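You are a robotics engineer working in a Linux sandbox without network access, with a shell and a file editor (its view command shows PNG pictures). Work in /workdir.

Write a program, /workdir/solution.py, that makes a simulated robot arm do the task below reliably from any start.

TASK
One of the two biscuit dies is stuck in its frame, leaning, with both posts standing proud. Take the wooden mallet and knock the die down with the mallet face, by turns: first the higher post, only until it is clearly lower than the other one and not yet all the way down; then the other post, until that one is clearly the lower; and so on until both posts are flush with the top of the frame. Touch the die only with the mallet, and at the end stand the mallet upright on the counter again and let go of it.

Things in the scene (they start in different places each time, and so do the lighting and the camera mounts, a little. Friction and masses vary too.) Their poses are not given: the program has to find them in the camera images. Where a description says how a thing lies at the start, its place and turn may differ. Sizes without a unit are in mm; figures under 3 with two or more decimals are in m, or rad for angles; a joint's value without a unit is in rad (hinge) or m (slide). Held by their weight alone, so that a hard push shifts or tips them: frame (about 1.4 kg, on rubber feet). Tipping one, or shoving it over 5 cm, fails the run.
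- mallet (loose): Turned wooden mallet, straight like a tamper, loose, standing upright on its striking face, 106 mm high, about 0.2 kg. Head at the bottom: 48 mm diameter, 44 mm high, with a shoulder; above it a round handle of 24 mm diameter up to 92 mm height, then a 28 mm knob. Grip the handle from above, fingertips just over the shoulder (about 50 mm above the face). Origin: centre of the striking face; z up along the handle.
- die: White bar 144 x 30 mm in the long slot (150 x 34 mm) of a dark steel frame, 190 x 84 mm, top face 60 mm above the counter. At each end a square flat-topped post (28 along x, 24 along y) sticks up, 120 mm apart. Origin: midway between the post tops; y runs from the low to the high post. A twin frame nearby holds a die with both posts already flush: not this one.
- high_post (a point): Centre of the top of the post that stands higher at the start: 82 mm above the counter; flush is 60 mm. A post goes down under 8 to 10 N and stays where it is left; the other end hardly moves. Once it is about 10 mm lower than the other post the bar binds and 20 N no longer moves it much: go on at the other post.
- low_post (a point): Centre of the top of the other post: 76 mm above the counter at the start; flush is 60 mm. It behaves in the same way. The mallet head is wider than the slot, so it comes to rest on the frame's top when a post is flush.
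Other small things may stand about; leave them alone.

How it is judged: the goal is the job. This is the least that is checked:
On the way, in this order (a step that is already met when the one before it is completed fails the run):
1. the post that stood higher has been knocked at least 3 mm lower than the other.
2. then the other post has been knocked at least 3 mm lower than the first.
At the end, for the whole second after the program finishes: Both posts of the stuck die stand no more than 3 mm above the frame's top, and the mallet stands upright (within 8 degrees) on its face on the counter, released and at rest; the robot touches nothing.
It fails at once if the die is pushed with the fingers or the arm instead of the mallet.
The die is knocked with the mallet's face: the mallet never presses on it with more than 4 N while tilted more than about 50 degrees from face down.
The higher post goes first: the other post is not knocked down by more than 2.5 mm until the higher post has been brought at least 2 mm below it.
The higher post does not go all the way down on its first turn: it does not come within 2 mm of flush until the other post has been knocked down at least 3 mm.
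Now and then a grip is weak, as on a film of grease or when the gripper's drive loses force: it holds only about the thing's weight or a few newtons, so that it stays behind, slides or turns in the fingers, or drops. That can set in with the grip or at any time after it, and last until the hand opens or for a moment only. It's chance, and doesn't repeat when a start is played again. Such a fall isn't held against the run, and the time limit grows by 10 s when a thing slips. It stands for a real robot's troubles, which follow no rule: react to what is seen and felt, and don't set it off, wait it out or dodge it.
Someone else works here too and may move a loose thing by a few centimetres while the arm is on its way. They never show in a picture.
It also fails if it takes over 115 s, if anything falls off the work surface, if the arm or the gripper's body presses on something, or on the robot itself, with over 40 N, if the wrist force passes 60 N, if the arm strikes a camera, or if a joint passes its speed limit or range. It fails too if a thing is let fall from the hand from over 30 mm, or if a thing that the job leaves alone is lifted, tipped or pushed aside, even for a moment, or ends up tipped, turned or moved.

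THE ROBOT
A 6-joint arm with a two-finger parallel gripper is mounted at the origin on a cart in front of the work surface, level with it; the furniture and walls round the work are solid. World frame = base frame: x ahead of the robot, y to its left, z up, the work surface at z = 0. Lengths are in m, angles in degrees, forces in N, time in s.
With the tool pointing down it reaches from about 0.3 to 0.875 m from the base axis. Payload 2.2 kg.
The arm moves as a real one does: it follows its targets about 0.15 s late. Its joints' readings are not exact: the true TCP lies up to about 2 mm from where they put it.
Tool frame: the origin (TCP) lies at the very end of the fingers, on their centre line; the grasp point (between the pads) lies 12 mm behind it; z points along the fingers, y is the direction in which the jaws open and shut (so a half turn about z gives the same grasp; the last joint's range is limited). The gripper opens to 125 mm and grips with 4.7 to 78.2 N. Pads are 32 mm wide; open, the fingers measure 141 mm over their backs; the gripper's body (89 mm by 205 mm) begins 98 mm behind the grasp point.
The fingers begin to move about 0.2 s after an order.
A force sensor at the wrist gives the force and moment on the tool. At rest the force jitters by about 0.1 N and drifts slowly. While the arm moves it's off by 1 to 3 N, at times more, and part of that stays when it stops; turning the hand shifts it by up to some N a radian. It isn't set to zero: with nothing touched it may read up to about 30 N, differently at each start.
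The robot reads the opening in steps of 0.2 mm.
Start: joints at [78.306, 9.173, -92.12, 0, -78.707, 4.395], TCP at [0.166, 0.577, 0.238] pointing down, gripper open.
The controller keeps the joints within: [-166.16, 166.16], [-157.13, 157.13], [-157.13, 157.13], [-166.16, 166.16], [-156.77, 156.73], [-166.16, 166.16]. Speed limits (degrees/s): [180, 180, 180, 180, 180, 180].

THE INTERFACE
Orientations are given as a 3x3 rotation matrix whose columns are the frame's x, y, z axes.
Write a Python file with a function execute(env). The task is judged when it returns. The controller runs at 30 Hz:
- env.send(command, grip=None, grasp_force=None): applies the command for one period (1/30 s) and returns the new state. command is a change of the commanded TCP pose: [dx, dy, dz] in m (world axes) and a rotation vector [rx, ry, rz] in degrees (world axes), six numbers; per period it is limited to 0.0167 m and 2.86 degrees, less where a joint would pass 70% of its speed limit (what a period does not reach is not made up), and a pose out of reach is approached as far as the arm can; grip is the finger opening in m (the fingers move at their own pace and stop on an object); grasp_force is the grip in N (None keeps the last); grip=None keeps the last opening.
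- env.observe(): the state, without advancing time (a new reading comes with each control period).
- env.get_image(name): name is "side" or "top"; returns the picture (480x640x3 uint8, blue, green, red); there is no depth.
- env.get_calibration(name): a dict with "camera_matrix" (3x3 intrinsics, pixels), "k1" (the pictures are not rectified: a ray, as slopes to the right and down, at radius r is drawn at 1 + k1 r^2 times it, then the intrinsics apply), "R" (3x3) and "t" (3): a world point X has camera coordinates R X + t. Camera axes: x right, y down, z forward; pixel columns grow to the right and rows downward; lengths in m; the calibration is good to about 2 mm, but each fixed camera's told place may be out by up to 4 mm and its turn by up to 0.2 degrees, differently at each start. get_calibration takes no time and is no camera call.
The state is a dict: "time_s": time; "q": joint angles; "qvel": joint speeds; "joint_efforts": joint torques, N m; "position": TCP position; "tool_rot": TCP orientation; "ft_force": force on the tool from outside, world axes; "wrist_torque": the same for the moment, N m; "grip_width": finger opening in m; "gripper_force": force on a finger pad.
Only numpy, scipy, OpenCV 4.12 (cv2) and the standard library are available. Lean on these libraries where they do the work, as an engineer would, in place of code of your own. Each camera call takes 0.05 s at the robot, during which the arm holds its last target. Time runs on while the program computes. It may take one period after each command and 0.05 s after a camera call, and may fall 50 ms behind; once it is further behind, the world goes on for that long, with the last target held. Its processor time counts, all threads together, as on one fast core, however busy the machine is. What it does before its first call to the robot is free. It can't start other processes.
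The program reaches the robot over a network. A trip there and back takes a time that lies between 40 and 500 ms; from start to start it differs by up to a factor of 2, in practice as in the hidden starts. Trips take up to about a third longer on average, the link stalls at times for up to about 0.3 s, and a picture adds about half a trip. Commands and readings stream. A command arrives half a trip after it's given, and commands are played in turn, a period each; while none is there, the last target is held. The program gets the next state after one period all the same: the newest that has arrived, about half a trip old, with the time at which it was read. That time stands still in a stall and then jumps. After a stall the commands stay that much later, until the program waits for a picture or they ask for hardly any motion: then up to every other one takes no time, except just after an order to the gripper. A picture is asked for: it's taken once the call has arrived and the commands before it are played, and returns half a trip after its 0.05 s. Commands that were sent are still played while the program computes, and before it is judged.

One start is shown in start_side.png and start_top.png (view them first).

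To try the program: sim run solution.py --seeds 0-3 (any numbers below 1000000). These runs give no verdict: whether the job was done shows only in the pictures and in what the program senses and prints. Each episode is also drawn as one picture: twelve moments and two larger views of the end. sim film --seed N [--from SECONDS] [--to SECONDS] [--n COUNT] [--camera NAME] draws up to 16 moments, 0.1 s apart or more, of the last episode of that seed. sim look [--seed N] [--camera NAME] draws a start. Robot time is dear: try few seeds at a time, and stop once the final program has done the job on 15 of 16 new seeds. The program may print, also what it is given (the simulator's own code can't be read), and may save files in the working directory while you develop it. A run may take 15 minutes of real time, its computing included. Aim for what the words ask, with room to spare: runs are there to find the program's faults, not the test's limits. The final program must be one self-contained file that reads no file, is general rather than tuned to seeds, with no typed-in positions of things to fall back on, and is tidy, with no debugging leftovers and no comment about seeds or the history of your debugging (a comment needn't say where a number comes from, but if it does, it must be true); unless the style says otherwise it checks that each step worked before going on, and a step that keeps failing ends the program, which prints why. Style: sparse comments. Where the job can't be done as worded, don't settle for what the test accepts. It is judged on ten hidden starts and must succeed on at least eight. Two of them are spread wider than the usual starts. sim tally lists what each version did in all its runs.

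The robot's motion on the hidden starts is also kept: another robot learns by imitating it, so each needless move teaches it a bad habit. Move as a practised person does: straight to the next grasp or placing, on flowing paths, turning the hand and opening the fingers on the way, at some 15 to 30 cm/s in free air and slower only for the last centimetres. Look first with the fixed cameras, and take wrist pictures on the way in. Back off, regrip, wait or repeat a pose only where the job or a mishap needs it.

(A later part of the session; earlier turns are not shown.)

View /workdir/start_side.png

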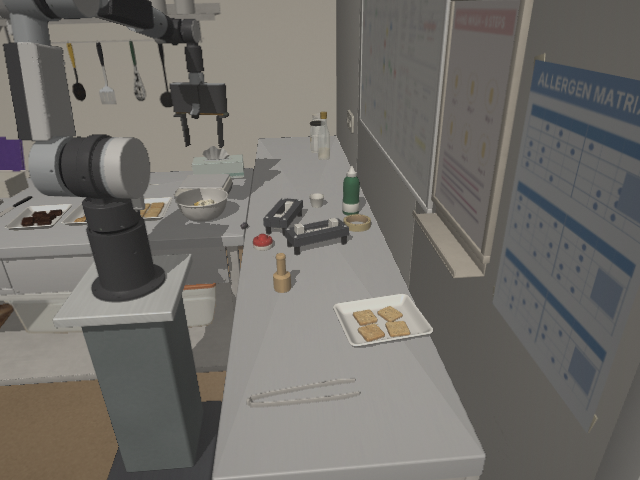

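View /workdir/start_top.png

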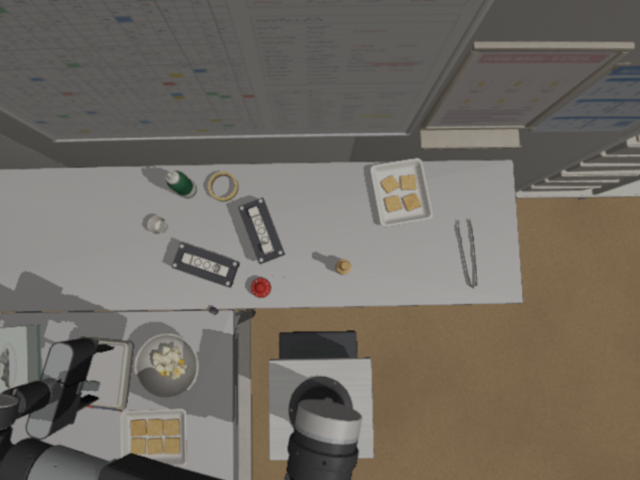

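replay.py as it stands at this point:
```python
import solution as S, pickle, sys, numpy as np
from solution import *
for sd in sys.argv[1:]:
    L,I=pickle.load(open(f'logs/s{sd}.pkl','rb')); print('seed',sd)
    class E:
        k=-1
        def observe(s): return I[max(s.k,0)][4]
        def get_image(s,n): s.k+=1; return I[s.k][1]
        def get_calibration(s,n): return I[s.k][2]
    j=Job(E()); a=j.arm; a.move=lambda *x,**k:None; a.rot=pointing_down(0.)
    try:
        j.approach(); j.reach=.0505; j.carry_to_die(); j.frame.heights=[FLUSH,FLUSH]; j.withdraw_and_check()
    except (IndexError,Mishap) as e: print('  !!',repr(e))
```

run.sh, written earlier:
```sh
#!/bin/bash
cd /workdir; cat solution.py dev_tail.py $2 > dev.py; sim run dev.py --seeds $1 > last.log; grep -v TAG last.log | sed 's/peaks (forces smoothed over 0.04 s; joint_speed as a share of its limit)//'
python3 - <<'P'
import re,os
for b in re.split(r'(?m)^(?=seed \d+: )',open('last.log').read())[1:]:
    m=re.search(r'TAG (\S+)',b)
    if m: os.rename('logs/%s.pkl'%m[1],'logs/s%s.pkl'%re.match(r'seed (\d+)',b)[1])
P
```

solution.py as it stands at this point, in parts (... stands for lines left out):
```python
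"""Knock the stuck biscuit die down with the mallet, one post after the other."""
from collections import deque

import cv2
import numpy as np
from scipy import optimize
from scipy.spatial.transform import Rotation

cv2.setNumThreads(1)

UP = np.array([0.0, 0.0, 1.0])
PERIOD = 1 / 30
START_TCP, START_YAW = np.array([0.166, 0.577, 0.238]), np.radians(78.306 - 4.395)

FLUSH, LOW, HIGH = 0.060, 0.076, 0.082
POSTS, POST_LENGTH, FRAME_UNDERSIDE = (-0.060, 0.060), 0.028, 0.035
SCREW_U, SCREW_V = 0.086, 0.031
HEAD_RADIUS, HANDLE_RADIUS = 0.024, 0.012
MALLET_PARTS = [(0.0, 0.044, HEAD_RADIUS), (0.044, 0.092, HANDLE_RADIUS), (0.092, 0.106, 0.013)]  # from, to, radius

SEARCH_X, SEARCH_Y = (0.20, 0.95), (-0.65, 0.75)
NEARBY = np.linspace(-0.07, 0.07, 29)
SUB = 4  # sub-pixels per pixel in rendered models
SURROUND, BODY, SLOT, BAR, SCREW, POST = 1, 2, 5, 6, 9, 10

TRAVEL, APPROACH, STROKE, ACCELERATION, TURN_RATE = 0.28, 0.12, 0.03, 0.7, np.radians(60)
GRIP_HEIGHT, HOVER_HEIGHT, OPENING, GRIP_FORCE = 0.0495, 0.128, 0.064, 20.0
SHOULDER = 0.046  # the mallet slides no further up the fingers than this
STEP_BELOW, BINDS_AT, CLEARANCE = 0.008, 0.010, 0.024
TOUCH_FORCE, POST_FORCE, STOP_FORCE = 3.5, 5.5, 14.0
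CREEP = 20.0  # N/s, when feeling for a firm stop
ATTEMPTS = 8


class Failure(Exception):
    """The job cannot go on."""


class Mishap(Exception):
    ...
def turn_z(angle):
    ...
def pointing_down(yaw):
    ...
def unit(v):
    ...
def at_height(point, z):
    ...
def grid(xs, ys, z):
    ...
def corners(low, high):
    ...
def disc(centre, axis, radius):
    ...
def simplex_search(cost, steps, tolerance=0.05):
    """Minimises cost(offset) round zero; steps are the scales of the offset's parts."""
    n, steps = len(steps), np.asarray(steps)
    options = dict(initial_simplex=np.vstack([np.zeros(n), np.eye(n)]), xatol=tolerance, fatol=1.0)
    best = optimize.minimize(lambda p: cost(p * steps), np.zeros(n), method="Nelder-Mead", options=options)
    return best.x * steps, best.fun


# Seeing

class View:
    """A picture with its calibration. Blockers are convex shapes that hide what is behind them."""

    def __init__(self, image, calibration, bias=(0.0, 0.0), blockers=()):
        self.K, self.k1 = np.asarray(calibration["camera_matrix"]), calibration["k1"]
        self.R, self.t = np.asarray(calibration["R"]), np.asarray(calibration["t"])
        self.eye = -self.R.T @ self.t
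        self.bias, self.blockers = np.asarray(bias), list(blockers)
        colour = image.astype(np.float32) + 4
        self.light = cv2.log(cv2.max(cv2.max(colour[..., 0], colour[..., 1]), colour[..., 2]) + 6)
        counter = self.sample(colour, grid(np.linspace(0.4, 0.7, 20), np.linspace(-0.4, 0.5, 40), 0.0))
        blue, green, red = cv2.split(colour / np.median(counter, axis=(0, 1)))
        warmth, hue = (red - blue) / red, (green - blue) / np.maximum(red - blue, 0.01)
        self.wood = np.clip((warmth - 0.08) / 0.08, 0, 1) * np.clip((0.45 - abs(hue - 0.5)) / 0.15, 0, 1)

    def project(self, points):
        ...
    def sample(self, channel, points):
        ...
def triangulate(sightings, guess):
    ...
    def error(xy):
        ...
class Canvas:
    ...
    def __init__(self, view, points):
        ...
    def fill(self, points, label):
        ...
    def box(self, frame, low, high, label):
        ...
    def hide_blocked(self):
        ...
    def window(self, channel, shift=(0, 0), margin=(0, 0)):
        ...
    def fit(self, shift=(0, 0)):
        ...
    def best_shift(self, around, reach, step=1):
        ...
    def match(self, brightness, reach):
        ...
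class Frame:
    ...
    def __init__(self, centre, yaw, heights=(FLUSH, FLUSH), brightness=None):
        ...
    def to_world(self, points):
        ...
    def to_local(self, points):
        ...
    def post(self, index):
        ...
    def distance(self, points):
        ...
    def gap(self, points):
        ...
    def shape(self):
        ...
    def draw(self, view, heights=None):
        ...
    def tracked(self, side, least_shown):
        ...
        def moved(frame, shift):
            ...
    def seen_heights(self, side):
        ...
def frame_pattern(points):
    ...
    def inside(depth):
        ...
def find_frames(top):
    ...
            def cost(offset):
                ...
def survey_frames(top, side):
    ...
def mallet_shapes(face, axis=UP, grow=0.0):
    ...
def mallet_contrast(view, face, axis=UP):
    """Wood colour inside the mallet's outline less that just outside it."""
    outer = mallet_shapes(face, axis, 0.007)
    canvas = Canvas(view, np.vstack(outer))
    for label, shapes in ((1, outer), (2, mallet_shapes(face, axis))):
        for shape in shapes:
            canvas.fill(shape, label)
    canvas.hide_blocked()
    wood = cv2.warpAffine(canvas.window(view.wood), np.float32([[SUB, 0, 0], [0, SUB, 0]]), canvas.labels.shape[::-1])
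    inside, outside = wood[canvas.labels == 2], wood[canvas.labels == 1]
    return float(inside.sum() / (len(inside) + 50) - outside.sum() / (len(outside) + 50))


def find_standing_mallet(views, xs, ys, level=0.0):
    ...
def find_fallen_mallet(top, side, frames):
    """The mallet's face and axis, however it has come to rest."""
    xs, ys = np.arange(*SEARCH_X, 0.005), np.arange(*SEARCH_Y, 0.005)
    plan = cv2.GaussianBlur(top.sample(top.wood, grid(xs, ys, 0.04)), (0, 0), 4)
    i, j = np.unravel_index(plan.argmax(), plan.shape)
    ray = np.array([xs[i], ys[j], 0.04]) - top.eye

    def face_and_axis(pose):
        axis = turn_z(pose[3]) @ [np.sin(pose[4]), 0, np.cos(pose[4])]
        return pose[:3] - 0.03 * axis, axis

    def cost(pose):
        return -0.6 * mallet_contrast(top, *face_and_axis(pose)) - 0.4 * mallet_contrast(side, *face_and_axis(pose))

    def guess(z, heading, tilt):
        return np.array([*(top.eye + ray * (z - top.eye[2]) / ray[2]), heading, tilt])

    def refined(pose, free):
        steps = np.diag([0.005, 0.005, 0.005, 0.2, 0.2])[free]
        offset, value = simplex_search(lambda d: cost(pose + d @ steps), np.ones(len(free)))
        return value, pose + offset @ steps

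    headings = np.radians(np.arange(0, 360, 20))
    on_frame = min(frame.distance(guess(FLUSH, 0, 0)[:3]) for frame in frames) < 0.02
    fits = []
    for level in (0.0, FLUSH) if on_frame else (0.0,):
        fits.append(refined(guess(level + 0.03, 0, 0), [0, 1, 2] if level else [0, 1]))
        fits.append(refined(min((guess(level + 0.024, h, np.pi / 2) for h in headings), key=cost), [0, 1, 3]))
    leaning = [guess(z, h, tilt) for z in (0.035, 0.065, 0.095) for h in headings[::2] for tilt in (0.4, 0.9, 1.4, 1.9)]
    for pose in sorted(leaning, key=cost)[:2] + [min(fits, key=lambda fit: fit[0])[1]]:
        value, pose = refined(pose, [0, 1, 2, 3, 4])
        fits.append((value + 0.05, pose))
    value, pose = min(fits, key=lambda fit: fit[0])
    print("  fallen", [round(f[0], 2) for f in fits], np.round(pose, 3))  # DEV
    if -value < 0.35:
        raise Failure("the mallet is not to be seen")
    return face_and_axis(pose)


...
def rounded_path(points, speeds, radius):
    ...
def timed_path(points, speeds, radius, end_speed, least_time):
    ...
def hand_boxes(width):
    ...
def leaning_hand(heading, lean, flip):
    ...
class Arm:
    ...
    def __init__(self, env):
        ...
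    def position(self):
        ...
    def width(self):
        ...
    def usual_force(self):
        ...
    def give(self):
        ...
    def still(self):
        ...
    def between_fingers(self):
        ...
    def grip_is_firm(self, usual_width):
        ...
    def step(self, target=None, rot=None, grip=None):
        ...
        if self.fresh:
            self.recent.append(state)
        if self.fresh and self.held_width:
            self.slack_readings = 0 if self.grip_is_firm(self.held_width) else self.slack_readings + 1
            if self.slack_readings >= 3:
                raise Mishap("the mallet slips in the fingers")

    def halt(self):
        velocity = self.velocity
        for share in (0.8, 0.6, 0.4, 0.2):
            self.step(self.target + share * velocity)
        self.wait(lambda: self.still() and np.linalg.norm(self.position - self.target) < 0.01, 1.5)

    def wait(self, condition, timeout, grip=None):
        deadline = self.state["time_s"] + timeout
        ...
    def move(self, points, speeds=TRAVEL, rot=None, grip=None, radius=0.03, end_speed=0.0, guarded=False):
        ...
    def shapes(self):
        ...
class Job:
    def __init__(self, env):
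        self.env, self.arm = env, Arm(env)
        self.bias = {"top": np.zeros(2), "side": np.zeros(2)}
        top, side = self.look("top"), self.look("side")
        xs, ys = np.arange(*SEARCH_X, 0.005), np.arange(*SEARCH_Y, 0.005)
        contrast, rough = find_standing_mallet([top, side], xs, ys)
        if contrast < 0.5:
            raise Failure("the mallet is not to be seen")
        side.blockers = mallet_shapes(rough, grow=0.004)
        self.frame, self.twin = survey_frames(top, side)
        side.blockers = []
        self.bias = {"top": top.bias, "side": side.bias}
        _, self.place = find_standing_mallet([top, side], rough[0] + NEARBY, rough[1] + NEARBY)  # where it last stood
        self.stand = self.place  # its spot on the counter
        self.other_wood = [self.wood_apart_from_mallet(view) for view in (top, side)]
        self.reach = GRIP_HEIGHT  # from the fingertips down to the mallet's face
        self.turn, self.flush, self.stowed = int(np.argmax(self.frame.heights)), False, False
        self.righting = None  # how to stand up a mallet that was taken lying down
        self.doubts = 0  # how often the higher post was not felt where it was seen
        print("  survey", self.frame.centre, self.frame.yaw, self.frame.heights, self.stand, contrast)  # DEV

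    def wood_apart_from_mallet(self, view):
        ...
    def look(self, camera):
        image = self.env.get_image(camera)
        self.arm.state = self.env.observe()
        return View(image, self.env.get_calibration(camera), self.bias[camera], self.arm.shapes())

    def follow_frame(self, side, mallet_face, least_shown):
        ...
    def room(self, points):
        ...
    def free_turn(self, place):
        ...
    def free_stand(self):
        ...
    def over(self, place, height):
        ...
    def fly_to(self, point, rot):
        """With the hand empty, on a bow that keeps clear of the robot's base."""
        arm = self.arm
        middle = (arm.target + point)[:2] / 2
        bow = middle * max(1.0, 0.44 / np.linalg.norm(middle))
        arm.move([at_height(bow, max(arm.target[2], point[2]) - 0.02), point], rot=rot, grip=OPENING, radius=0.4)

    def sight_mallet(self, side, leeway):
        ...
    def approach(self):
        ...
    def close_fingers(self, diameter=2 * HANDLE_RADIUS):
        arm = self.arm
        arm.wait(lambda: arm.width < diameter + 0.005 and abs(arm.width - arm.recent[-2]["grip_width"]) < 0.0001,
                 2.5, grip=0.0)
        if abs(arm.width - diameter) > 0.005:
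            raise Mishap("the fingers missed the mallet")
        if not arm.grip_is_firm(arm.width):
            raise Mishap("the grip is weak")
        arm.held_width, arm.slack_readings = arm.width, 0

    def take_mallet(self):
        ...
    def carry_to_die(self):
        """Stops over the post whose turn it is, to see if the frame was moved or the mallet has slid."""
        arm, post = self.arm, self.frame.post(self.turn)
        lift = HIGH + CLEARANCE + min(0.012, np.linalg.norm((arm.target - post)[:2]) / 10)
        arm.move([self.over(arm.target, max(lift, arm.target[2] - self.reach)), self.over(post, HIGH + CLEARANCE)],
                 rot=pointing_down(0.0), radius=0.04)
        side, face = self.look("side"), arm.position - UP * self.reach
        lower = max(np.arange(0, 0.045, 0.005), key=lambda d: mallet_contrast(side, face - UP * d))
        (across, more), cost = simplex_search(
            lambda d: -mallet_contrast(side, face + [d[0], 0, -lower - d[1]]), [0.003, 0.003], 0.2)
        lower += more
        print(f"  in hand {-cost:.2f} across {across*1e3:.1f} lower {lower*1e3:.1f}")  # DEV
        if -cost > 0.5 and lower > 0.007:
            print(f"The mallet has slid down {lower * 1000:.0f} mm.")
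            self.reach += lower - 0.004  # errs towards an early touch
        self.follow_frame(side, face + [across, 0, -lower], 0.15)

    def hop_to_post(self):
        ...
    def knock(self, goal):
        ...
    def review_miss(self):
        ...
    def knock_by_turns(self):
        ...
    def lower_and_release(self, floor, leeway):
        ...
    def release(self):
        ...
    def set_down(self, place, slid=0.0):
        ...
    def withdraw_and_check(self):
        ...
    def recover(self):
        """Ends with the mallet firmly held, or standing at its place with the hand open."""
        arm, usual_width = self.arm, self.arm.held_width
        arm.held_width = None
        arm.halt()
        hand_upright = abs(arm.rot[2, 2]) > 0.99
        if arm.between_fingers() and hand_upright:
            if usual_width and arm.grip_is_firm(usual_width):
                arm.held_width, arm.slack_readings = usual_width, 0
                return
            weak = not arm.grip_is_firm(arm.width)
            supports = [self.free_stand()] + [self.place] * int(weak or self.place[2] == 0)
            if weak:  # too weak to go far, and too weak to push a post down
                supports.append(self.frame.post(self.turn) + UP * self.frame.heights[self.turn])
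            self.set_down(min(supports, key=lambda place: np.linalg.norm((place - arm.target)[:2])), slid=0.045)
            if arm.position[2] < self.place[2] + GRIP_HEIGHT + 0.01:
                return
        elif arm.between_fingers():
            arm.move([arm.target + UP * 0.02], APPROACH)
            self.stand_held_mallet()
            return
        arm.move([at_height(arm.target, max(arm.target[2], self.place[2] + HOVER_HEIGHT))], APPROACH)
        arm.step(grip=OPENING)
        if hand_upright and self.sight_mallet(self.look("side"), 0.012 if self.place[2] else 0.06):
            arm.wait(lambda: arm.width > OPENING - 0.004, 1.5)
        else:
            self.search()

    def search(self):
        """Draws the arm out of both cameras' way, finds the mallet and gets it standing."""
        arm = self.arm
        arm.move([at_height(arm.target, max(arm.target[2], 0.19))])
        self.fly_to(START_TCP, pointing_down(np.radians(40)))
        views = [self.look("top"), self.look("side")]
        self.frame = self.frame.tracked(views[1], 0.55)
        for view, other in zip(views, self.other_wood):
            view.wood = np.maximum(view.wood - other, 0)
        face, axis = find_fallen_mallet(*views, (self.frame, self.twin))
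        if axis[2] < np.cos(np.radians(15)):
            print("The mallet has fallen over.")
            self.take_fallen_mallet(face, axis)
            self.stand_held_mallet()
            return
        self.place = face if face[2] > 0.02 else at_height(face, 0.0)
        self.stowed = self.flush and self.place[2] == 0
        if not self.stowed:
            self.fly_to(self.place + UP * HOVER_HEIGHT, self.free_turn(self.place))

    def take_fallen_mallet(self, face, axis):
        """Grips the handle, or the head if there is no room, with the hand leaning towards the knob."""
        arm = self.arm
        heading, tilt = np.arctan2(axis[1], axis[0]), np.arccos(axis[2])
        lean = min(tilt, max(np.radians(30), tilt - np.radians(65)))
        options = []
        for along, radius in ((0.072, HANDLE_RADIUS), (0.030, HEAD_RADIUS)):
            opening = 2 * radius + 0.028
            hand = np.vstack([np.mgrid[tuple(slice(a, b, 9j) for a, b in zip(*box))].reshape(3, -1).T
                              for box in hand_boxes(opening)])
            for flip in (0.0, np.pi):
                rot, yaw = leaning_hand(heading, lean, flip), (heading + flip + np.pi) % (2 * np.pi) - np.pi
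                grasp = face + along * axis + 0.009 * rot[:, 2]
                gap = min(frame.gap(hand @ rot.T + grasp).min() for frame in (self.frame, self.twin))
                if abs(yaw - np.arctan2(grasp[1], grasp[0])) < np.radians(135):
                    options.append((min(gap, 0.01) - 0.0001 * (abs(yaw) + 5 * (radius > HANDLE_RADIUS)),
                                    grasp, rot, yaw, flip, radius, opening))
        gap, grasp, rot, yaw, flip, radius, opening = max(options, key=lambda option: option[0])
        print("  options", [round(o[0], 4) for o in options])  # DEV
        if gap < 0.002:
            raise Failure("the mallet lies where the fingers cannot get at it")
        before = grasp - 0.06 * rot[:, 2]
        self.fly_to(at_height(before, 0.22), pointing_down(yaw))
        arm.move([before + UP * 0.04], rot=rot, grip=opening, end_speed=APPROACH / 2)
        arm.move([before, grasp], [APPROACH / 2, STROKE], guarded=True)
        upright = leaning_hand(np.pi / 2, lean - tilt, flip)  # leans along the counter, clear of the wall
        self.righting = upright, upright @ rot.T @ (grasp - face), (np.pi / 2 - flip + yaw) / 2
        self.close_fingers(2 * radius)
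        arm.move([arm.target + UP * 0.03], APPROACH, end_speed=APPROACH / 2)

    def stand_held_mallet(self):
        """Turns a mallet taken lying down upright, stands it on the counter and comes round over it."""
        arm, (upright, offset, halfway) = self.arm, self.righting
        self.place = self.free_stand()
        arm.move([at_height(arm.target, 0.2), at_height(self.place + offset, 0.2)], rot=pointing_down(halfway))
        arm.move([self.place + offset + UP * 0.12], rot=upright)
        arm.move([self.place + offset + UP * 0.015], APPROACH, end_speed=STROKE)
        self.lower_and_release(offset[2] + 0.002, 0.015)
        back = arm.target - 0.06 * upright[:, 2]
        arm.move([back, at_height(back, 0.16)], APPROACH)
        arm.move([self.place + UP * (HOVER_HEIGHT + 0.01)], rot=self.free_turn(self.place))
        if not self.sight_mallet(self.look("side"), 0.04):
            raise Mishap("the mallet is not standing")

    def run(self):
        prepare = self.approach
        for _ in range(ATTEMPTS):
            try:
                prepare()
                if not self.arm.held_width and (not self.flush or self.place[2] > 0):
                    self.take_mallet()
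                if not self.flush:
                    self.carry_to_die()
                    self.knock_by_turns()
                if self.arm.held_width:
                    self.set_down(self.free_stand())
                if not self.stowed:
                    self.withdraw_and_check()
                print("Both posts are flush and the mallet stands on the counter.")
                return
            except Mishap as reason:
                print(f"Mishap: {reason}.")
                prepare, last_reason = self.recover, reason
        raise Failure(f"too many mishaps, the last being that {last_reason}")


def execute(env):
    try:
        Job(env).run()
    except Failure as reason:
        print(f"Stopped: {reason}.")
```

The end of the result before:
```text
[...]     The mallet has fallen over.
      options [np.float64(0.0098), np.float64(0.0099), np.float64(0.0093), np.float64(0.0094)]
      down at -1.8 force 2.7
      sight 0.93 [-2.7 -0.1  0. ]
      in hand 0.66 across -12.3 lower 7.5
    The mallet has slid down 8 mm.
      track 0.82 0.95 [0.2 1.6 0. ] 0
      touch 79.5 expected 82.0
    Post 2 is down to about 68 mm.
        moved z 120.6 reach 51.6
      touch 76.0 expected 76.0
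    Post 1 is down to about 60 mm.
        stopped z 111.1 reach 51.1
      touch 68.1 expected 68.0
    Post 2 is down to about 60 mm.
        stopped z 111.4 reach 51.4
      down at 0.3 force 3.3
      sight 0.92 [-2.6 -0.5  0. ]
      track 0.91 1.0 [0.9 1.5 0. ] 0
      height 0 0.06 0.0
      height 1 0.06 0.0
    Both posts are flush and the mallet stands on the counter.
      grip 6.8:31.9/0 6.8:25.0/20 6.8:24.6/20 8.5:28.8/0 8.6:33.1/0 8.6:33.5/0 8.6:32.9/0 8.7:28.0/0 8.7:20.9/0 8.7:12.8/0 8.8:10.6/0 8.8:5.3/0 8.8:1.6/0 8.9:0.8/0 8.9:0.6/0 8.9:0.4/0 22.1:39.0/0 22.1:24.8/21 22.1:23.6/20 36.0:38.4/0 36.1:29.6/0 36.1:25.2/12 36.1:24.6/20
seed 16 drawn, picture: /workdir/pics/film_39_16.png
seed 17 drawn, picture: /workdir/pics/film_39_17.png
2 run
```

```bash
cd /workdir; python3 - <<'E'
import pickle,numpy as np,cv2
from solution import *
np.set_printoptions(suppress=True,precision=1,linewidth=200,floatmode='fixed')
L,I=pickle.load(open('logs/s16.pkl','rb'))
for s in L[::12]:
    if 17<s['time_s']<34: print(round(s['time_s'],1),s['cmd']*1e3,s['position']*1e3,s['q'],s['ft_force'])
L,I=pickle.load(open('logs/s13.pkl','rb'))
a=cv2.resize(I[-2][1][150:270,230:350],None,fx=5,fy=5);b=cv2.resize(I[-1][1][170:290,290:410],None,fx=5,fy=5)
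L,I=pickle.load(open('logs/s17.pkl','rb')); v=View(I[-2][1],I[-2][2]); u=v.project(I[-2][4]['position']).astype(int)
c=cv2.resize(I[-2][1][u[1]-50:u[1]+70,u[0]-60:u[0]+60],None,fx=5,fy=5)
cv2.imwrite('pics/Z.png',np.hstack([a,b,c]))
E
```

View /workdir/pics/Z.png

View /workdir/pics/film_39_16.png

```text
17.3 [340.1  68.7  70.4] [348.8  80.5 103.1] [  51.6  -43.8 -157.1  -32.2  -63.0   88.8] [1.6 1.7 2.9]
17.6 [347.9  65.4  48.1] [355.3  81.8  83.2] [  50.3  -38.8 -157.1  -33.5  -58.7   90.6] [2.5 2.6 3.2]
18.1 [354.8  62.5  34.6] [365.2  80.2  60.8] [  48.0  -33.5 -157.1  -35.5  -53.2   92.2] [0.8 2.1 3.6]
18.5 [360.3  60.1  24.2] [372.6  77.6  47.0] [  46.0  -30.1 -157.1  -37.2  -49.6   93.2] [1.3 2.2 3.4]
18.9 [364.6  58.3  16.2] [377.7  75.2  37.1] [  44.7  -27.6 -157.1  -38.6  -47.0   94.0] [1.1 2.0 3.5]
19.3 [364.6  58.3  16.2] [381.4  72.5  28.5] [  43.5  -25.5 -157.1  -39.9  -44.9   94.9] [0.2 1.6 5.4]
19.7 [364.6  58.3  30.0] [381.7  73.3  28.4] [  43.5  -25.5 -157.1  -40.0  -44.8   94.9] [1.5 2.2 3.7]
20.1 [364.6  58.3  67.1] [381.4  71.9  43.7] [  43.7  -28.3 -156.6  -37.9  -47.6   92.2] [ 1.5  2.3 -0.2]
20.5 [364.6  58.3 165.7] [380.4  72.6  82.0] [  42.9  -32.8 -153.2  -32.0  -54.3   85.9] [ 1.9  2.7 -0.9]
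20.9 [384.1  23.7 200.0] [382.5  73.9 177.6] [  36.5  -34.7 -140.2  -20.2  -67.9   76.5] [2.1 3.4 1.2]
21.3 [436.8 -69.7 200.0] [402.0  37.9 212.2] [  20.5  -26.2 -128.1   -9.2  -73.3   66.9] [0.2 5.7 1.9]
21.7 [ 456.3 -104.1  199.8] [453.3 -53.7 211.8] [   0.7  -11.2 -115.3   -2.0  -75.5   54.5] [2.1 5.6 3.4]
22.1 [ 456.3 -104.1  197.7] [472.5 -87.3 211.4] [  -5.3   -5.0 -109.6    0.4  -77.3   51.1] [0.7 4.7 2.1]
22.5 [ 456.3 -104.1  193.2] [473.6 -88.2 210.1] [ -13.6    0.9 -103.9   10.5  -82.6   46.5] [0.5 4.6 3.9]
22.9 [ 456.3 -104.1  189.2] [474.0 -89.8 204.3] [-25.5  11.8 -96.6  24.6 -91.9  42.8] [3.4 4.8 3.9]
23.3 [ 456.3 -104.1  187.6] [474.0 -90.9 198.1] [ -35.5   23.5  -91.7   37.4 -101.0   42.8] [2.8 3.9 7.3]
23.7 [ 456.3 -104.1  152.4] [473.7 -90.0 198.0] [ -39.2   28.6  -90.6   42.9 -104.8   43.7] [3.1 4.9 6.1]
24.1 [ 456.3 -104.1  104.6] [474.3 -89.1 164.4] [ -39.3   31.7  -90.9   42.8 -102.7   41.6] [2.7 6.2 6.2]
24.5 [ 456.3 -104.1   77.5] [473.4 -88.8 116.2] [-39.3  36.0 -91.0  42.3 -99.6  38.7] [2.5 4.5 5.8]
24.8 [ 456.3 -104.1   69.5] [473.8 -89.3  91.4] [-39.3  38.4 -90.6  42.1 -98.0  37.2] [3.1 5.3 6.2]
25.3 [ 456.3 -104.1   69.5] [473.7 -89.3  82.2] [-39.3  39.3 -90.5  42.0 -97.4  36.7] [2.7 5.4 6.3]
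25.7 [ 456.3 -104.1   69.5] [473.8 -89.4  82.1] [-39.3  39.3 -90.5  42.0 -97.4  36.7] [2.9 5.2 6.2]
26.1 [ 456.3 -104.1   69.5] [473.7 -89.4  82.0] [-39.3  39.3 -90.5  42.0 -97.4  36.7] [3.0 5.2 6.3]
26.4 [ 456.3 -104.1   69.5] [473.7 -89.4  82.0] [-39.3  39.3 -90.5  42.0 -97.4  36.7] [2.8 5.4 6.1]
26.9 [ 456.3 -104.1   69.5] [473.7 -89.2  82.0] [-39.3  39.3 -90.5  42.0 -97.4  36.7] [3.0 5.3 6.2]
27.3 [ 456.3 -104.1   69.5] [473.7 -89.2  82.0] [-39.3  39.3 -90.5  42.0 -97.4  36.7] [3.0 5.4 6.2]
27.7 [ 456.3 -104.1   69.5] [473.7 -89.2  82.0] [-39.3  39.3 -90.5  42.0 -97.4  36.7] [3.0 5.3 6.3]
28.1 [ 456.3 -104.1   69.5] [473.7 -89.2  82.0] [-39.3  39.3 -90.5  42.0 -97.4  36.7] [3.3 5.3 6.1]
28.5 [ 456.3 -104.1   69.5] [473.7 -89.2  82.0] [-39.3  39.3 -90.5  42.0 -97.4  36.7] [3.0 5.4 6.0]
28.9 [ 456.3 -104.1   69.5] [473.7 -89.2  82.0] [-39.3  39.3 -90.5  42.0 -97.4  36.7] [3.0 5.3 6.1]
29.3 [ 456.3 -104.1   69.5] [473.7 -89.2  82.0] [-39.3  39.3 -90.5  42.0 -97.4  36.7] [3.3 5.4 6.1]
29.7 [ 456.3 -104.1   69.5] [473.7 -89.2  82.0] [-39.3  39.3 -90.5  42.0 -97.4  36.7] [2.9 5.5 6.1]
30.1 [ 456.3 -104.1   69.5] [473.7 -89.2  82.0] [-39.3  39.3 -90.5  42.0 -97.4  36.7] [2.9 5.5 6.2]
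30.4 [ 456.3 -104.1   69.5] [473.7 -89.2  82.0] [-39.3  39.3 -90.5  42.0 -97.4  36.7] [3.0 5.4 6.3]
30.9 [ 456.3 -104.1   69.5] [473.7 -89.2  82.0] [-39.3  39.3 -90.5  42.0 -97.4  36.7] [3.0 5.2 6.3]
31.3 [ 456.3 -104.1   69.5] [473.7 -89.2  82.0] [-39.3  39.3 -90.5  42.0 -97.4  36.7] [2.9 5.3 6.3]
31.7 [ 456.3 -104.1   69.5] [473.7 -89.2  82.0] [-39.3  39.3 -90.5  42.0 -97.4  36.7] [2.9 5.2 6.2]
32.1 [ 456.3 -104.1   69.5] [473.7 -89.2  82.0] [-39.3  39.3 -90.5  42.0 -97.4  36.7] [3.0 5.3 6.4]
32.5 [ 456.3 -104.1   69.5] [473.7 -89.2  82.0] [-39.3  39.3 -90.5  42.0 -97.4  36.7] [2.9 5.2 6.4]
32.9 [ 456.3 -104.1   69.5] [473.7 -89.2  82.0] [-39.3  39.3 -90.5  42.0 -97.4  36.7] [3.0 5.3 6.2]
33.3 [ 456.3 -104.1   69.5] [473.7 -89.2  82.0] [-39.3  39.3 -90.5  42.0 -97.4  36.7] [3.0 5.2 6.3]
33.7 [ 456.3 -104.1   69.5] [473.7 -89.2  82.0] [-39.3  39.3 -90.5  42.0 -97.4  36.7] [3.0 5.3 6.2]
```

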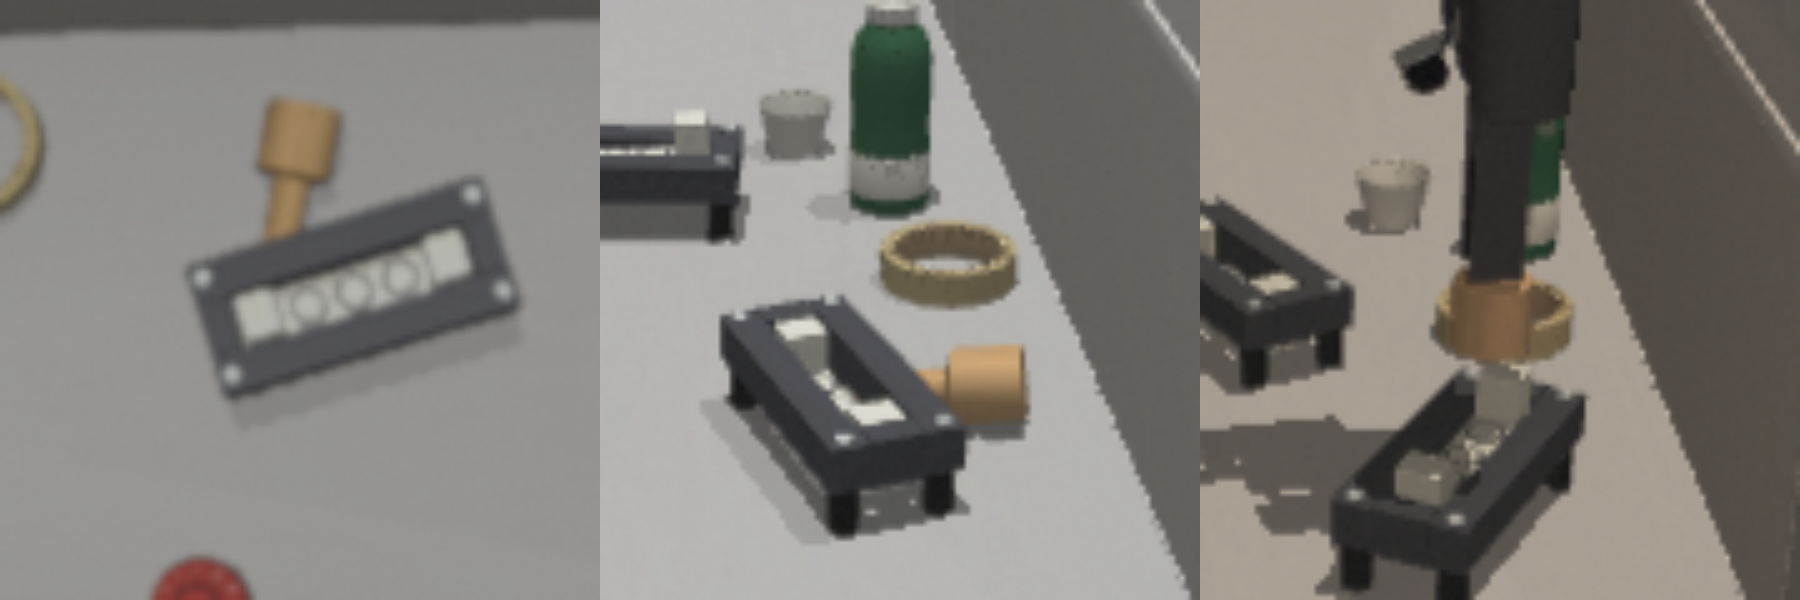

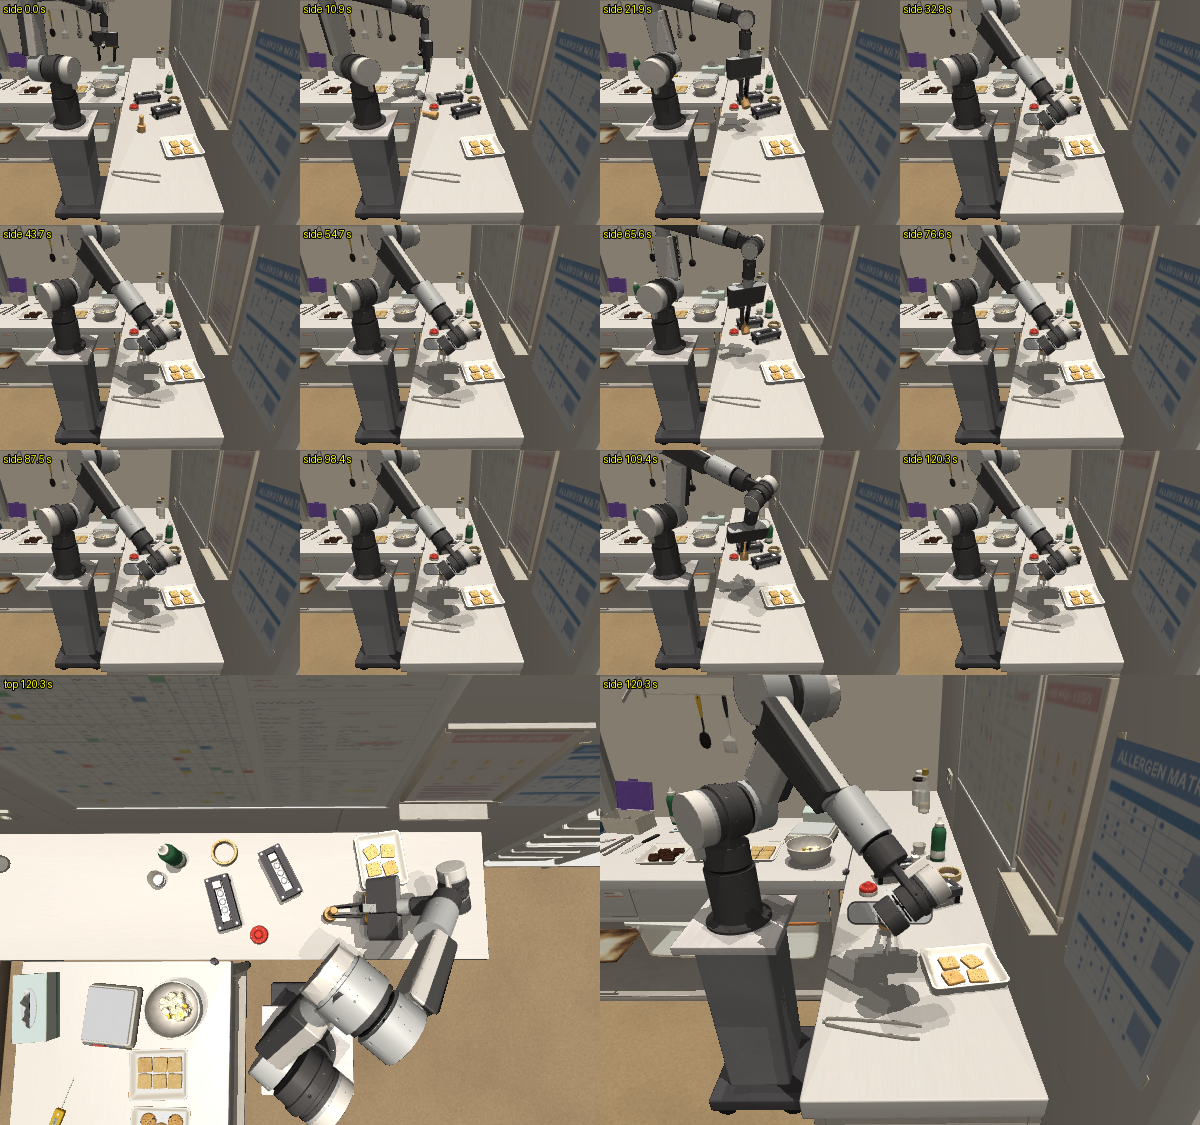

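```bash
cd /workdir; python3 - <<'E'
s=open('solution.py').read()
def rep(a,b):
    global s
    assert s.count(a)==1,(s.count(a),a); s=s.replace(a,b)
def between(a,b,new):
    global s
    i=s.index(a); j=s.index(b,i); s=s[:i]+new+s[j:]
rep("from collections import deque\n","from collections import Counter, deque\nfrom itertools import product\n")
rep("ATTEMPTS = 8","ATTEMPTS, REPEATS = 8, 4")
rep("\nFLUSH, LOW, HIGH","WRIST_LENGTH, WRIST_RANGE = 0.45, (0.255, 0.75)  # TCP to wrist centre; its safe distance from the base axis\n\nFLUSH, LOW, HIGH")
rep("bias=(0.0, 0.0), blockers=()):","bias, blockers, other_wood):")
rep("        self.bias, self.blockers = np.asarray(bias), list(blockers)\n","        self.bias, self.blockers, self.other_wood = bias, blockers, other_wood\n")
rep('''    """A picture with its calibration. Blockers are convex shapes that hide what is behind them."""''',
'''    """A picture with its calibration.

    Blockers are convex shapes that hide what is behind them; other_wood marks the pixels that have
    the mallet's colour without it.
    """''')
between("    wood = cv2.warpAffine(","    return float(inside","""    wood, other = [cv2.warpAffine(canvas.window(channel), np.eye(2, 3) * SUB, canvas.labels.shape[::-1])
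                   for channel in (view.wood, view.other_wood)]
    inside, outside = [wood[(canvas.labels == label) & (other < 0.3)] for label in (2, 1)]
""")
rep("top.sample(top.wood, grid(xs, ys, 0.04)), (0, 0), 4)","top.sample(np.maximum(top.wood - top.other_wood, 0), grid(xs, ys, 0.04)), (0, 0), 4)")
rep('''        self.bias = {"top": np.zeros(2), "side": np.zeros(2)}
''','''        self.bias = dict.fromkeys(("top", "side"), np.zeros(2))
        self.other_wood = dict.fromkeys(("top", "side"), np.zeros((480, 640), np.float32))
''')
rep("self.other_wood = [self.wood_apart_from_mallet(view) for view in (top, side)]",'self.other_wood = {"top": self.wood_apart_from_mallet(top), "side": self.wood_apart_from_mallet(side)}')
rep("self.bias[camera], self.arm.shapes())","self.bias[camera], self.arm.shapes(),\n                    self.other_wood[camera])")
rep('''        views = [self.look("top"), self.look("side")]
        self.frame = self.frame.tracked(views[1], 0.55)
        for view, other in zip(views, self.other_wood):
            view.wood = np.maximum(view.wood - other, 0)
        face, axis = find_fallen_mallet(*views, (self.frame, self.twin))''','''        top, side = self.look("top"), self.look("side")
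        self.frame = self.frame.tracked(side, 0.55)
        face, axis = find_fallen_mallet(top, side, (self.frame, self.twin))''')
rep("lower > 0.007:","lower > 0.009:")
rep("lower - 0.004  #","lower - 0.005  #")
rep("    def halt(self):\n",'    def halt(self):\n        """Comes to rest; a target that could not be reached is given up."""\n')
rep('''        self.wait(lambda: self.still() and np.linalg.norm(self.position - self.target) < 0.01, 1.5)
''','''        if not self.wait(lambda: self.still() and np.linalg.norm(self.position - self.target) < 0.008, 1.5):
            if self.still():
                self.target, self.rot = self.position.copy(), np.array(self.state["tool_rot"])
''')
between("        hand_upright = ","            if usual_width and","""        if arm.between_fingers() and self.righting:
            self.stand_held_mallet()
            return
        if arm.between_fingers():
""")
rep('''        elif arm.between_fingers():
            arm.move([arm.target + UP * 0.02], APPROACH)
            self.stand_held_mallet()
            return
''','')
rep("if hand_upright and self.sight_mallet","if not self.righting and self.sight_mallet")
rep('''        arm = self.arm
        arm.move([at_height(arm.target, max(arm.target[2], 0.19))])''','''        arm, self.righting = self.arm, None
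        arm.move([at_height(arm.target, max(arm.target[2], 0.19))])''')
between("    def take_fallen_mallet","    def stand_held_mallet",'''    def fallen_grasps(self, face, axis):
        """Grasps on the handle or head with the hand leaning towards the knob, each with its clearance."""
        heading, tilt = np.arctan2(axis[1], axis[0]), np.arccos(axis[2])
        holds = (0.072, 2 * HANDLE_RADIUS), (0.032, 2 * HEAD_RADIUS)
        for (along, diameter), lean, flip in product(holds, np.radians([30, 15]), (0.0, np.pi)):
            lean = min(tilt, lean + max(tilt - np.pi / 2, 0))
            rot, yaw = leaning_hand(heading, lean, flip), (heading + flip + np.pi) % (2 * np.pi) - np.pi
            point = face + along * axis + 0.009 * rot[:, 2]
            wrist = point - WRIST_LENGTH * rot[:, 2]
            if not WRIST_RANGE[0] < np.linalg.norm(wrist[:2]) < WRIST_RANGE[1]:
                continue
            if abs(yaw - np.arctan2(wrist[1], wrist[0])) > np.radians(140):
                continue
            upright = leaning_hand(np.pi / 2, lean - tilt, flip)  # leans along the counter, clear of the wall
            offset = upright @ rot.T @ (point - face)
            hand = np.vstack([np.mgrid[tuple(slice(a, b, 9j) for a, b in zip(*box))].reshape(3, -1).T
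                              for box in hand_boxes(diameter + SPARE_OPENING)])
            gaps = [frame.gap(hand @ rot.T + point).min() for frame in (self.frame, self.twin)]
            clearance = min(*gaps, (hand @ upright.T + offset)[:, 2].min(), 0.01)
            yield clearance, point, rot, yaw, diameter, (upright, offset, (np.pi / 2 - flip + yaw) / 2)

    def take_fallen_mallet(self, face, axis):
        arm = self.arm
        grasps = [grasp for grasp in self.fallen_grasps(face, axis) if grasp[0] > 0.003]
        print("  options", [(round(o[0], 4), o[4], round(o[2][2, 2], 2)) for o in self.fallen_grasps(face, axis)])  # DEV
        if not grasps:
            raise Failure("the mallet lies where the fingers cannot get at it")
        _, point, rot, yaw, diameter, self.righting = max(grasps, key=lambda grasp: grasp[0])
        before = point - 0.06 * rot[:, 2]
        self.fly_to(at_height(before, 0.22), pointing_down(yaw))
        arm.move([before + UP * 0.04], rot=rot, grip=diameter + SPARE_OPENING, end_speed=APPROACH / 2)
        arm.move([before, point], [APPROACH / 2, STROKE], guarded=True)
        arm.halt()
        self.close_fingers(diameter)

''')
rep("GRIP_HEIGHT, HOVER_HEIGHT, OPENING, GRIP_FORCE = 0.0495, 0.128, 0.064, 20.0","GRIP_HEIGHT, HOVER_HEIGHT, OPENING, SPARE_OPENING = 0.0495, 0.128, 0.064, 0.028\nGRIP_FORCE = 20.0  # lets the mallet slide before the wrist is overloaded")
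rep("        arm.move([at_height(arm.target, 0.2), at_height(self.place + offset, 0.2)], rot","        arm.move([at_height(arm.target, max(arm.target[2], 0.09))], APPROACH, end_speed=APPROACH / 2)\n        arm.move([at_height(arm.target, 0.2), at_height(self.place + offset, 0.2)], rot")
rep("        arm.move([self.place + UP * (HOVER_HEIGHT + 0.01)], rot=self.free_turn(self.place))\n","        arm.move([self.place + UP * (HOVER_HEIGHT + 0.01)], rot=self.free_turn(self.place))\n        self.righting = None\n")
between("        prepare = self.approach","            try:","        prepare, mishaps = self.approach, Counter()\n        while True:\n")
between("                prepare, last_reason","\n\ndef execute",'''                mishaps[str(reason)] += 1
                if mishaps[str(reason)] >= REPEATS or sum(mishaps.values()) >= ATTEMPTS:
                    raise Failure(f"too many mishaps, the last being that {reason}") from None
                prepare = self.recover
''')
open('solution.py','w').write(s)
E
cat > m_flip.py <<'E'
_init=Job.__init__
def _i(s,env):
    _init(s,env); s.frame.heights.reverse(); s.turn=1-s.turn; s.place=s.stand=s.place+[.025,-.02,0]
Job.__init__=_i
E
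cat > m_stroke.py <<'E'
def _meddle(s,grip):
    if not hasattr(s,'t0') and len(s.I)==4 and s.p[2]<.124: s.t0=len(s.L)
    if hasattr(s,'t0') and len(s.L)==s.t0: return .03
    if hasattr(s,'t0') and len(s.L)==s.t0+25: return 0.
    return grip
E
python3 replay.py 17 | grep -v survey; f="grep -v -e survey -e fits"; ./run.sh 16 m_drop.py | $f; ./run.sh 13 m_drop.py | $f; ./run.sh 18 m_flip.py | $f;  ./run.sh 19 m_stroke.py | $f
```

```text
seed 17
  fits [0.151, 0.225, 0.248]
  fits [0.229, 0.205, 0.165]
  sight 0.93 [-0.2  1.3  0. ]
  track 0.92 1.0 [0. 0. 0.] 0
  in hand 0.00 across 0.0 lower 0.0
  track 0.92 0.96 [0. 0. 0.] 0
  sight 0.31 [-60.4  33.1   0. ]
  !! Mishap('the mallet is not standing')
seed 16: ran (52.72 s, 1.76 s of it while the program computed)
  : {'wrist_N': 30.02, 'joint_speed': 0.5}; upsets: ['frame was moved 20 mm at 2.7 s']
  printed:
      sight 0.91 [0.4 3.5 0. ]
    Mishap: the mallet slips in the fingers.
      sight 0.52 [ 23.5 250.2   0. ]
      track 0.9 1.0 [19.6 -3.9  0. ] 0
    The frame has been moved.
      fallen [np.float64(-0.58), np.float64(-0.88), np.float64(-0.84), np.float64(-0.84), np.float64(-0.84)] [0.48  0.145 0.024 1.781 1.571]
    The mallet has fallen over.
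      options [(np.float64(0.007), 0.024, np.float64(-0.87)), (np.float64(0.0), 0.024, np.float64(-0.87)), (0.01, 0.024, np.float64(-0.97)), (0.01, 0.024, np.float64(-0.97)), (0.01, 0.048, np.float64(-0.87)), (np.float64(0.0045), 0.048, np.float64(-0.87)), (np.float64(-0.0072), 0.048, np.float64(-0.97)), (0.01, 0.048, np.float64(-0.97))]
      down at -5.3 force 2.7
      sight 0.9 [ 0.7 -3.2  0. ]
      in hand 0.90 across -0.8 lower 4.5
      track 0.86 0.97 [-0.8  2.1  0. ] 0
      touch 83.0 expected 82.0
    Post 2 is down to about 68 mm.
        moved z 120.6 reach 51.0
      touch 75.8 expected 76.0
    Post 1 is down to about 60 mm.
        stopped z 110.5 reach 50.5
      touch 65.4 expected 68.0
    Post 2 is down to about 60 mm.
        stopped z 110.8 reach 50.8
      down at 0.6 force 3.2
      sight 0.89 [-1.3 -4.   0. ]
      height 0 0.06 0.0
      height 1 0.06 0.0
    Both posts are flush and the mallet stands on the counter.
      grip 5.8:38.4/0 5.9:27.4/2 5.9:24.8/20 7.5:28.0/0 7.6:31.5/0 7.6:32.7/0 7.6:33.3/0 7.7:33.7/0 7.7:33.9/0 7.7:30.7/0 7.8:24.6/0 7.8:12.8/0 7.8:6.3/0 7.9:3.7/0 7.9:1.8/0 7.9:1.0/0 7.9:0.8/0 8.1:0.4/0 19.9:32.9/0 20.0:23.6/20 35.7:34.1/0 35.8:25.4/14 35.8:24.8/20 39.8:24.6/20 39.9:24.8/20 40.1:24.6/20 40.7:24.8/20 40.9:24.6/20 41.0:24.8/20 42.3:24.6/20 42.3:24.8/20 42.5:24.6/20 43.0:24.8/20 43.4:24.6/20 43.5:24.8/20 44.9:24.6/20 45.4:24.8/20 46.0:24.6/20 46.0:24.8/20 49.4:24.6/20
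seed 16 drawn, picture: /workdir/pics/film_40_16.png
1 run
seed 13: stopped at 30.92 s: the arm or the gripper's body pressed on something with over 40 N (arm wrist1 on notice_frame_c0) (30.92 s, 1.5 s of it while the program computed)
  : {'wrist_N': 12.5, 'joint_speed': 0.32}; upsets: ['frame was moved 32 mm at 10.6 s']
  printed:
      sight 0.93 [-0.6  1.9  0. ]
      track 0.96 0.78 [0. 0. 0.] 0
    Mishap: the mallet slips in the fingers.
      sight 0.09 [72.9 79.5  0. ]
      track 0.94 1.0 [-18.2 -26.2   0. ] 0
    The frame has been moved.
      fallen [np.float64(-0.64), np.float64(-0.72), np.float64(-0.69), np.float64(-0.69), np.float64(-0.69)] [0.693 0.104 0.024 2.842 1.571]
    The mallet has fallen over.
      options [(np.float64(0.0), 0.024, np.float64(-0.87)), (np.float64(0.0), 0.024, np.float64(-0.97)), (np.float64(0.0), 0.048, np.float64(-0.87)), (np.float64(0.0082), 0.048, np.float64(-0.97))]
      down at 4.9 force 8.2
      grip 6.2:27.4/0 6.2:24.6/20 7.8:25.0/0 7.9:29.6/0 7.9:31.9/0 8.0:32.7/0 8.0:33.3/0 8.0:33.7/0 8.0:33.9/0 8.1:30.7/0 8.1:16.9/0 8.2:9.1/0 8.2:3.2/0 8.3:1.6/0 8.3:1.0/0 8.3:0.4/0
seed 13 drawn, picture: /workdir/pics/film_41_13.png
1 run
seed 18: ran (28.56 s, 0.54 s of it while the program computed)
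  : {'wrist_N': 18.91, 'joint_speed': 0.22}; upsets: ['frame was moved 35 mm at 9.3 s']
  printed:
      sight 0.92 [-24.6  18.8   0. ]
    The mallet has shifted.
      in hand 0.89 across -1.5 lower 0.4
      track 0.79 0.99 [33.5 20.4  0. ] 0
    The frame has been moved.
    The post was not felt where it was expected.
      in hand 0.88 across -0.4 lower 6.4
      track 0.82 0.98 [-0.1 -9.8  0. ] 0
    The frame has been moved.
    The post was not felt where it was expected.
      in hand 0.90 across 0.5 lower 5.8
      track 0.8 0.96 [-1.5  2.1  0. ] 0
      touch 82.4 expected 82.0
    Post 1 is down to about 68 mm.
        moved z 120.1 reach 50.8
      touch 76.4 expected 76.0
    Post 2 is down to about 60 mm.
        stopped z 110.7 reach 50.7
      touch 67.9 expected 68.0
    Post 1 is down to about 60 mm.
        stopped z 110.8 reach 50.8
      down at 0.7 force 2.6
      sight 0.9 [-2.   3.8  0. ]
      height 0 0.06 0.0
      height 1 0.072 0.003
    Both posts are flush and the mallet stands on the counter.
      grip 6.8:34.1/0 6.8:31.9/0 6.8:25.0/20 6.9:24.8/20 16.0:24.6/20 16.9:24.8/20 20.8:24.6/20 21.6:24.8/20 25.3:24.6/20
seed 18 drawn, picture: /workdir/pics/film_42_18.png
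1 run
seed 19: ran (28.42 s, 0.61 s of it while the program computed)
  : {'wrist_N': 20.33, 'joint_speed': 0.2}
  printed:
      sight 0.92 [-0.3 -0.9  0. ]
      track 0.96 0.85 [-0.9  0.   0. ] 0
      in hand 0.90 across -0.5 lower 0.6
      track 0.88 0.97 [-0.1 -4.4  0. ] 0
      touch 82.4 expected 82.0
    Mishap: the mallet slips in the fingers.
      in hand 0.89 across 0.0 lower 10.0
    The mallet has slid down 10 mm.
      track 0.83 0.94 [-1.  -4.3  0. ] 0
      touch 67.6 expected 72.7
    Post 1 is down to about 66 mm.
        stopped z 121.0 reach 55.0
      touch 76.2 expected 76.0
    Post 2 is down to about 60 mm.
        stopped z 114.9 reach 54.9
      touch 66.7 expected 66.0
    Post 1 is down to about 60 mm.
        stopped z 115.2 reach 55.2
      down at 0.8 force 2.8
      sight 0.9 [0.1 2.3 0. ]
      track 0.96 0.87 [0. 0. 0.] 0
      height 0 0.06 0.0
      height 1 0.06 0.0
    Both posts are flush and the mallet stands on the counter.
      grip 6.4:31.9/1 6.5:24.8/20 6.5:24.6/20 11.1:27.4/0 11.1:28.6/0 11.2:29.4/3 11.2:29.7/3 11.2:29.9/3 13.0:38.4/0 13.1:24.8/20 13.1:24.6/20
seed 19 drawn, picture: /workdir/pics/film_43_19.png
1 run
```

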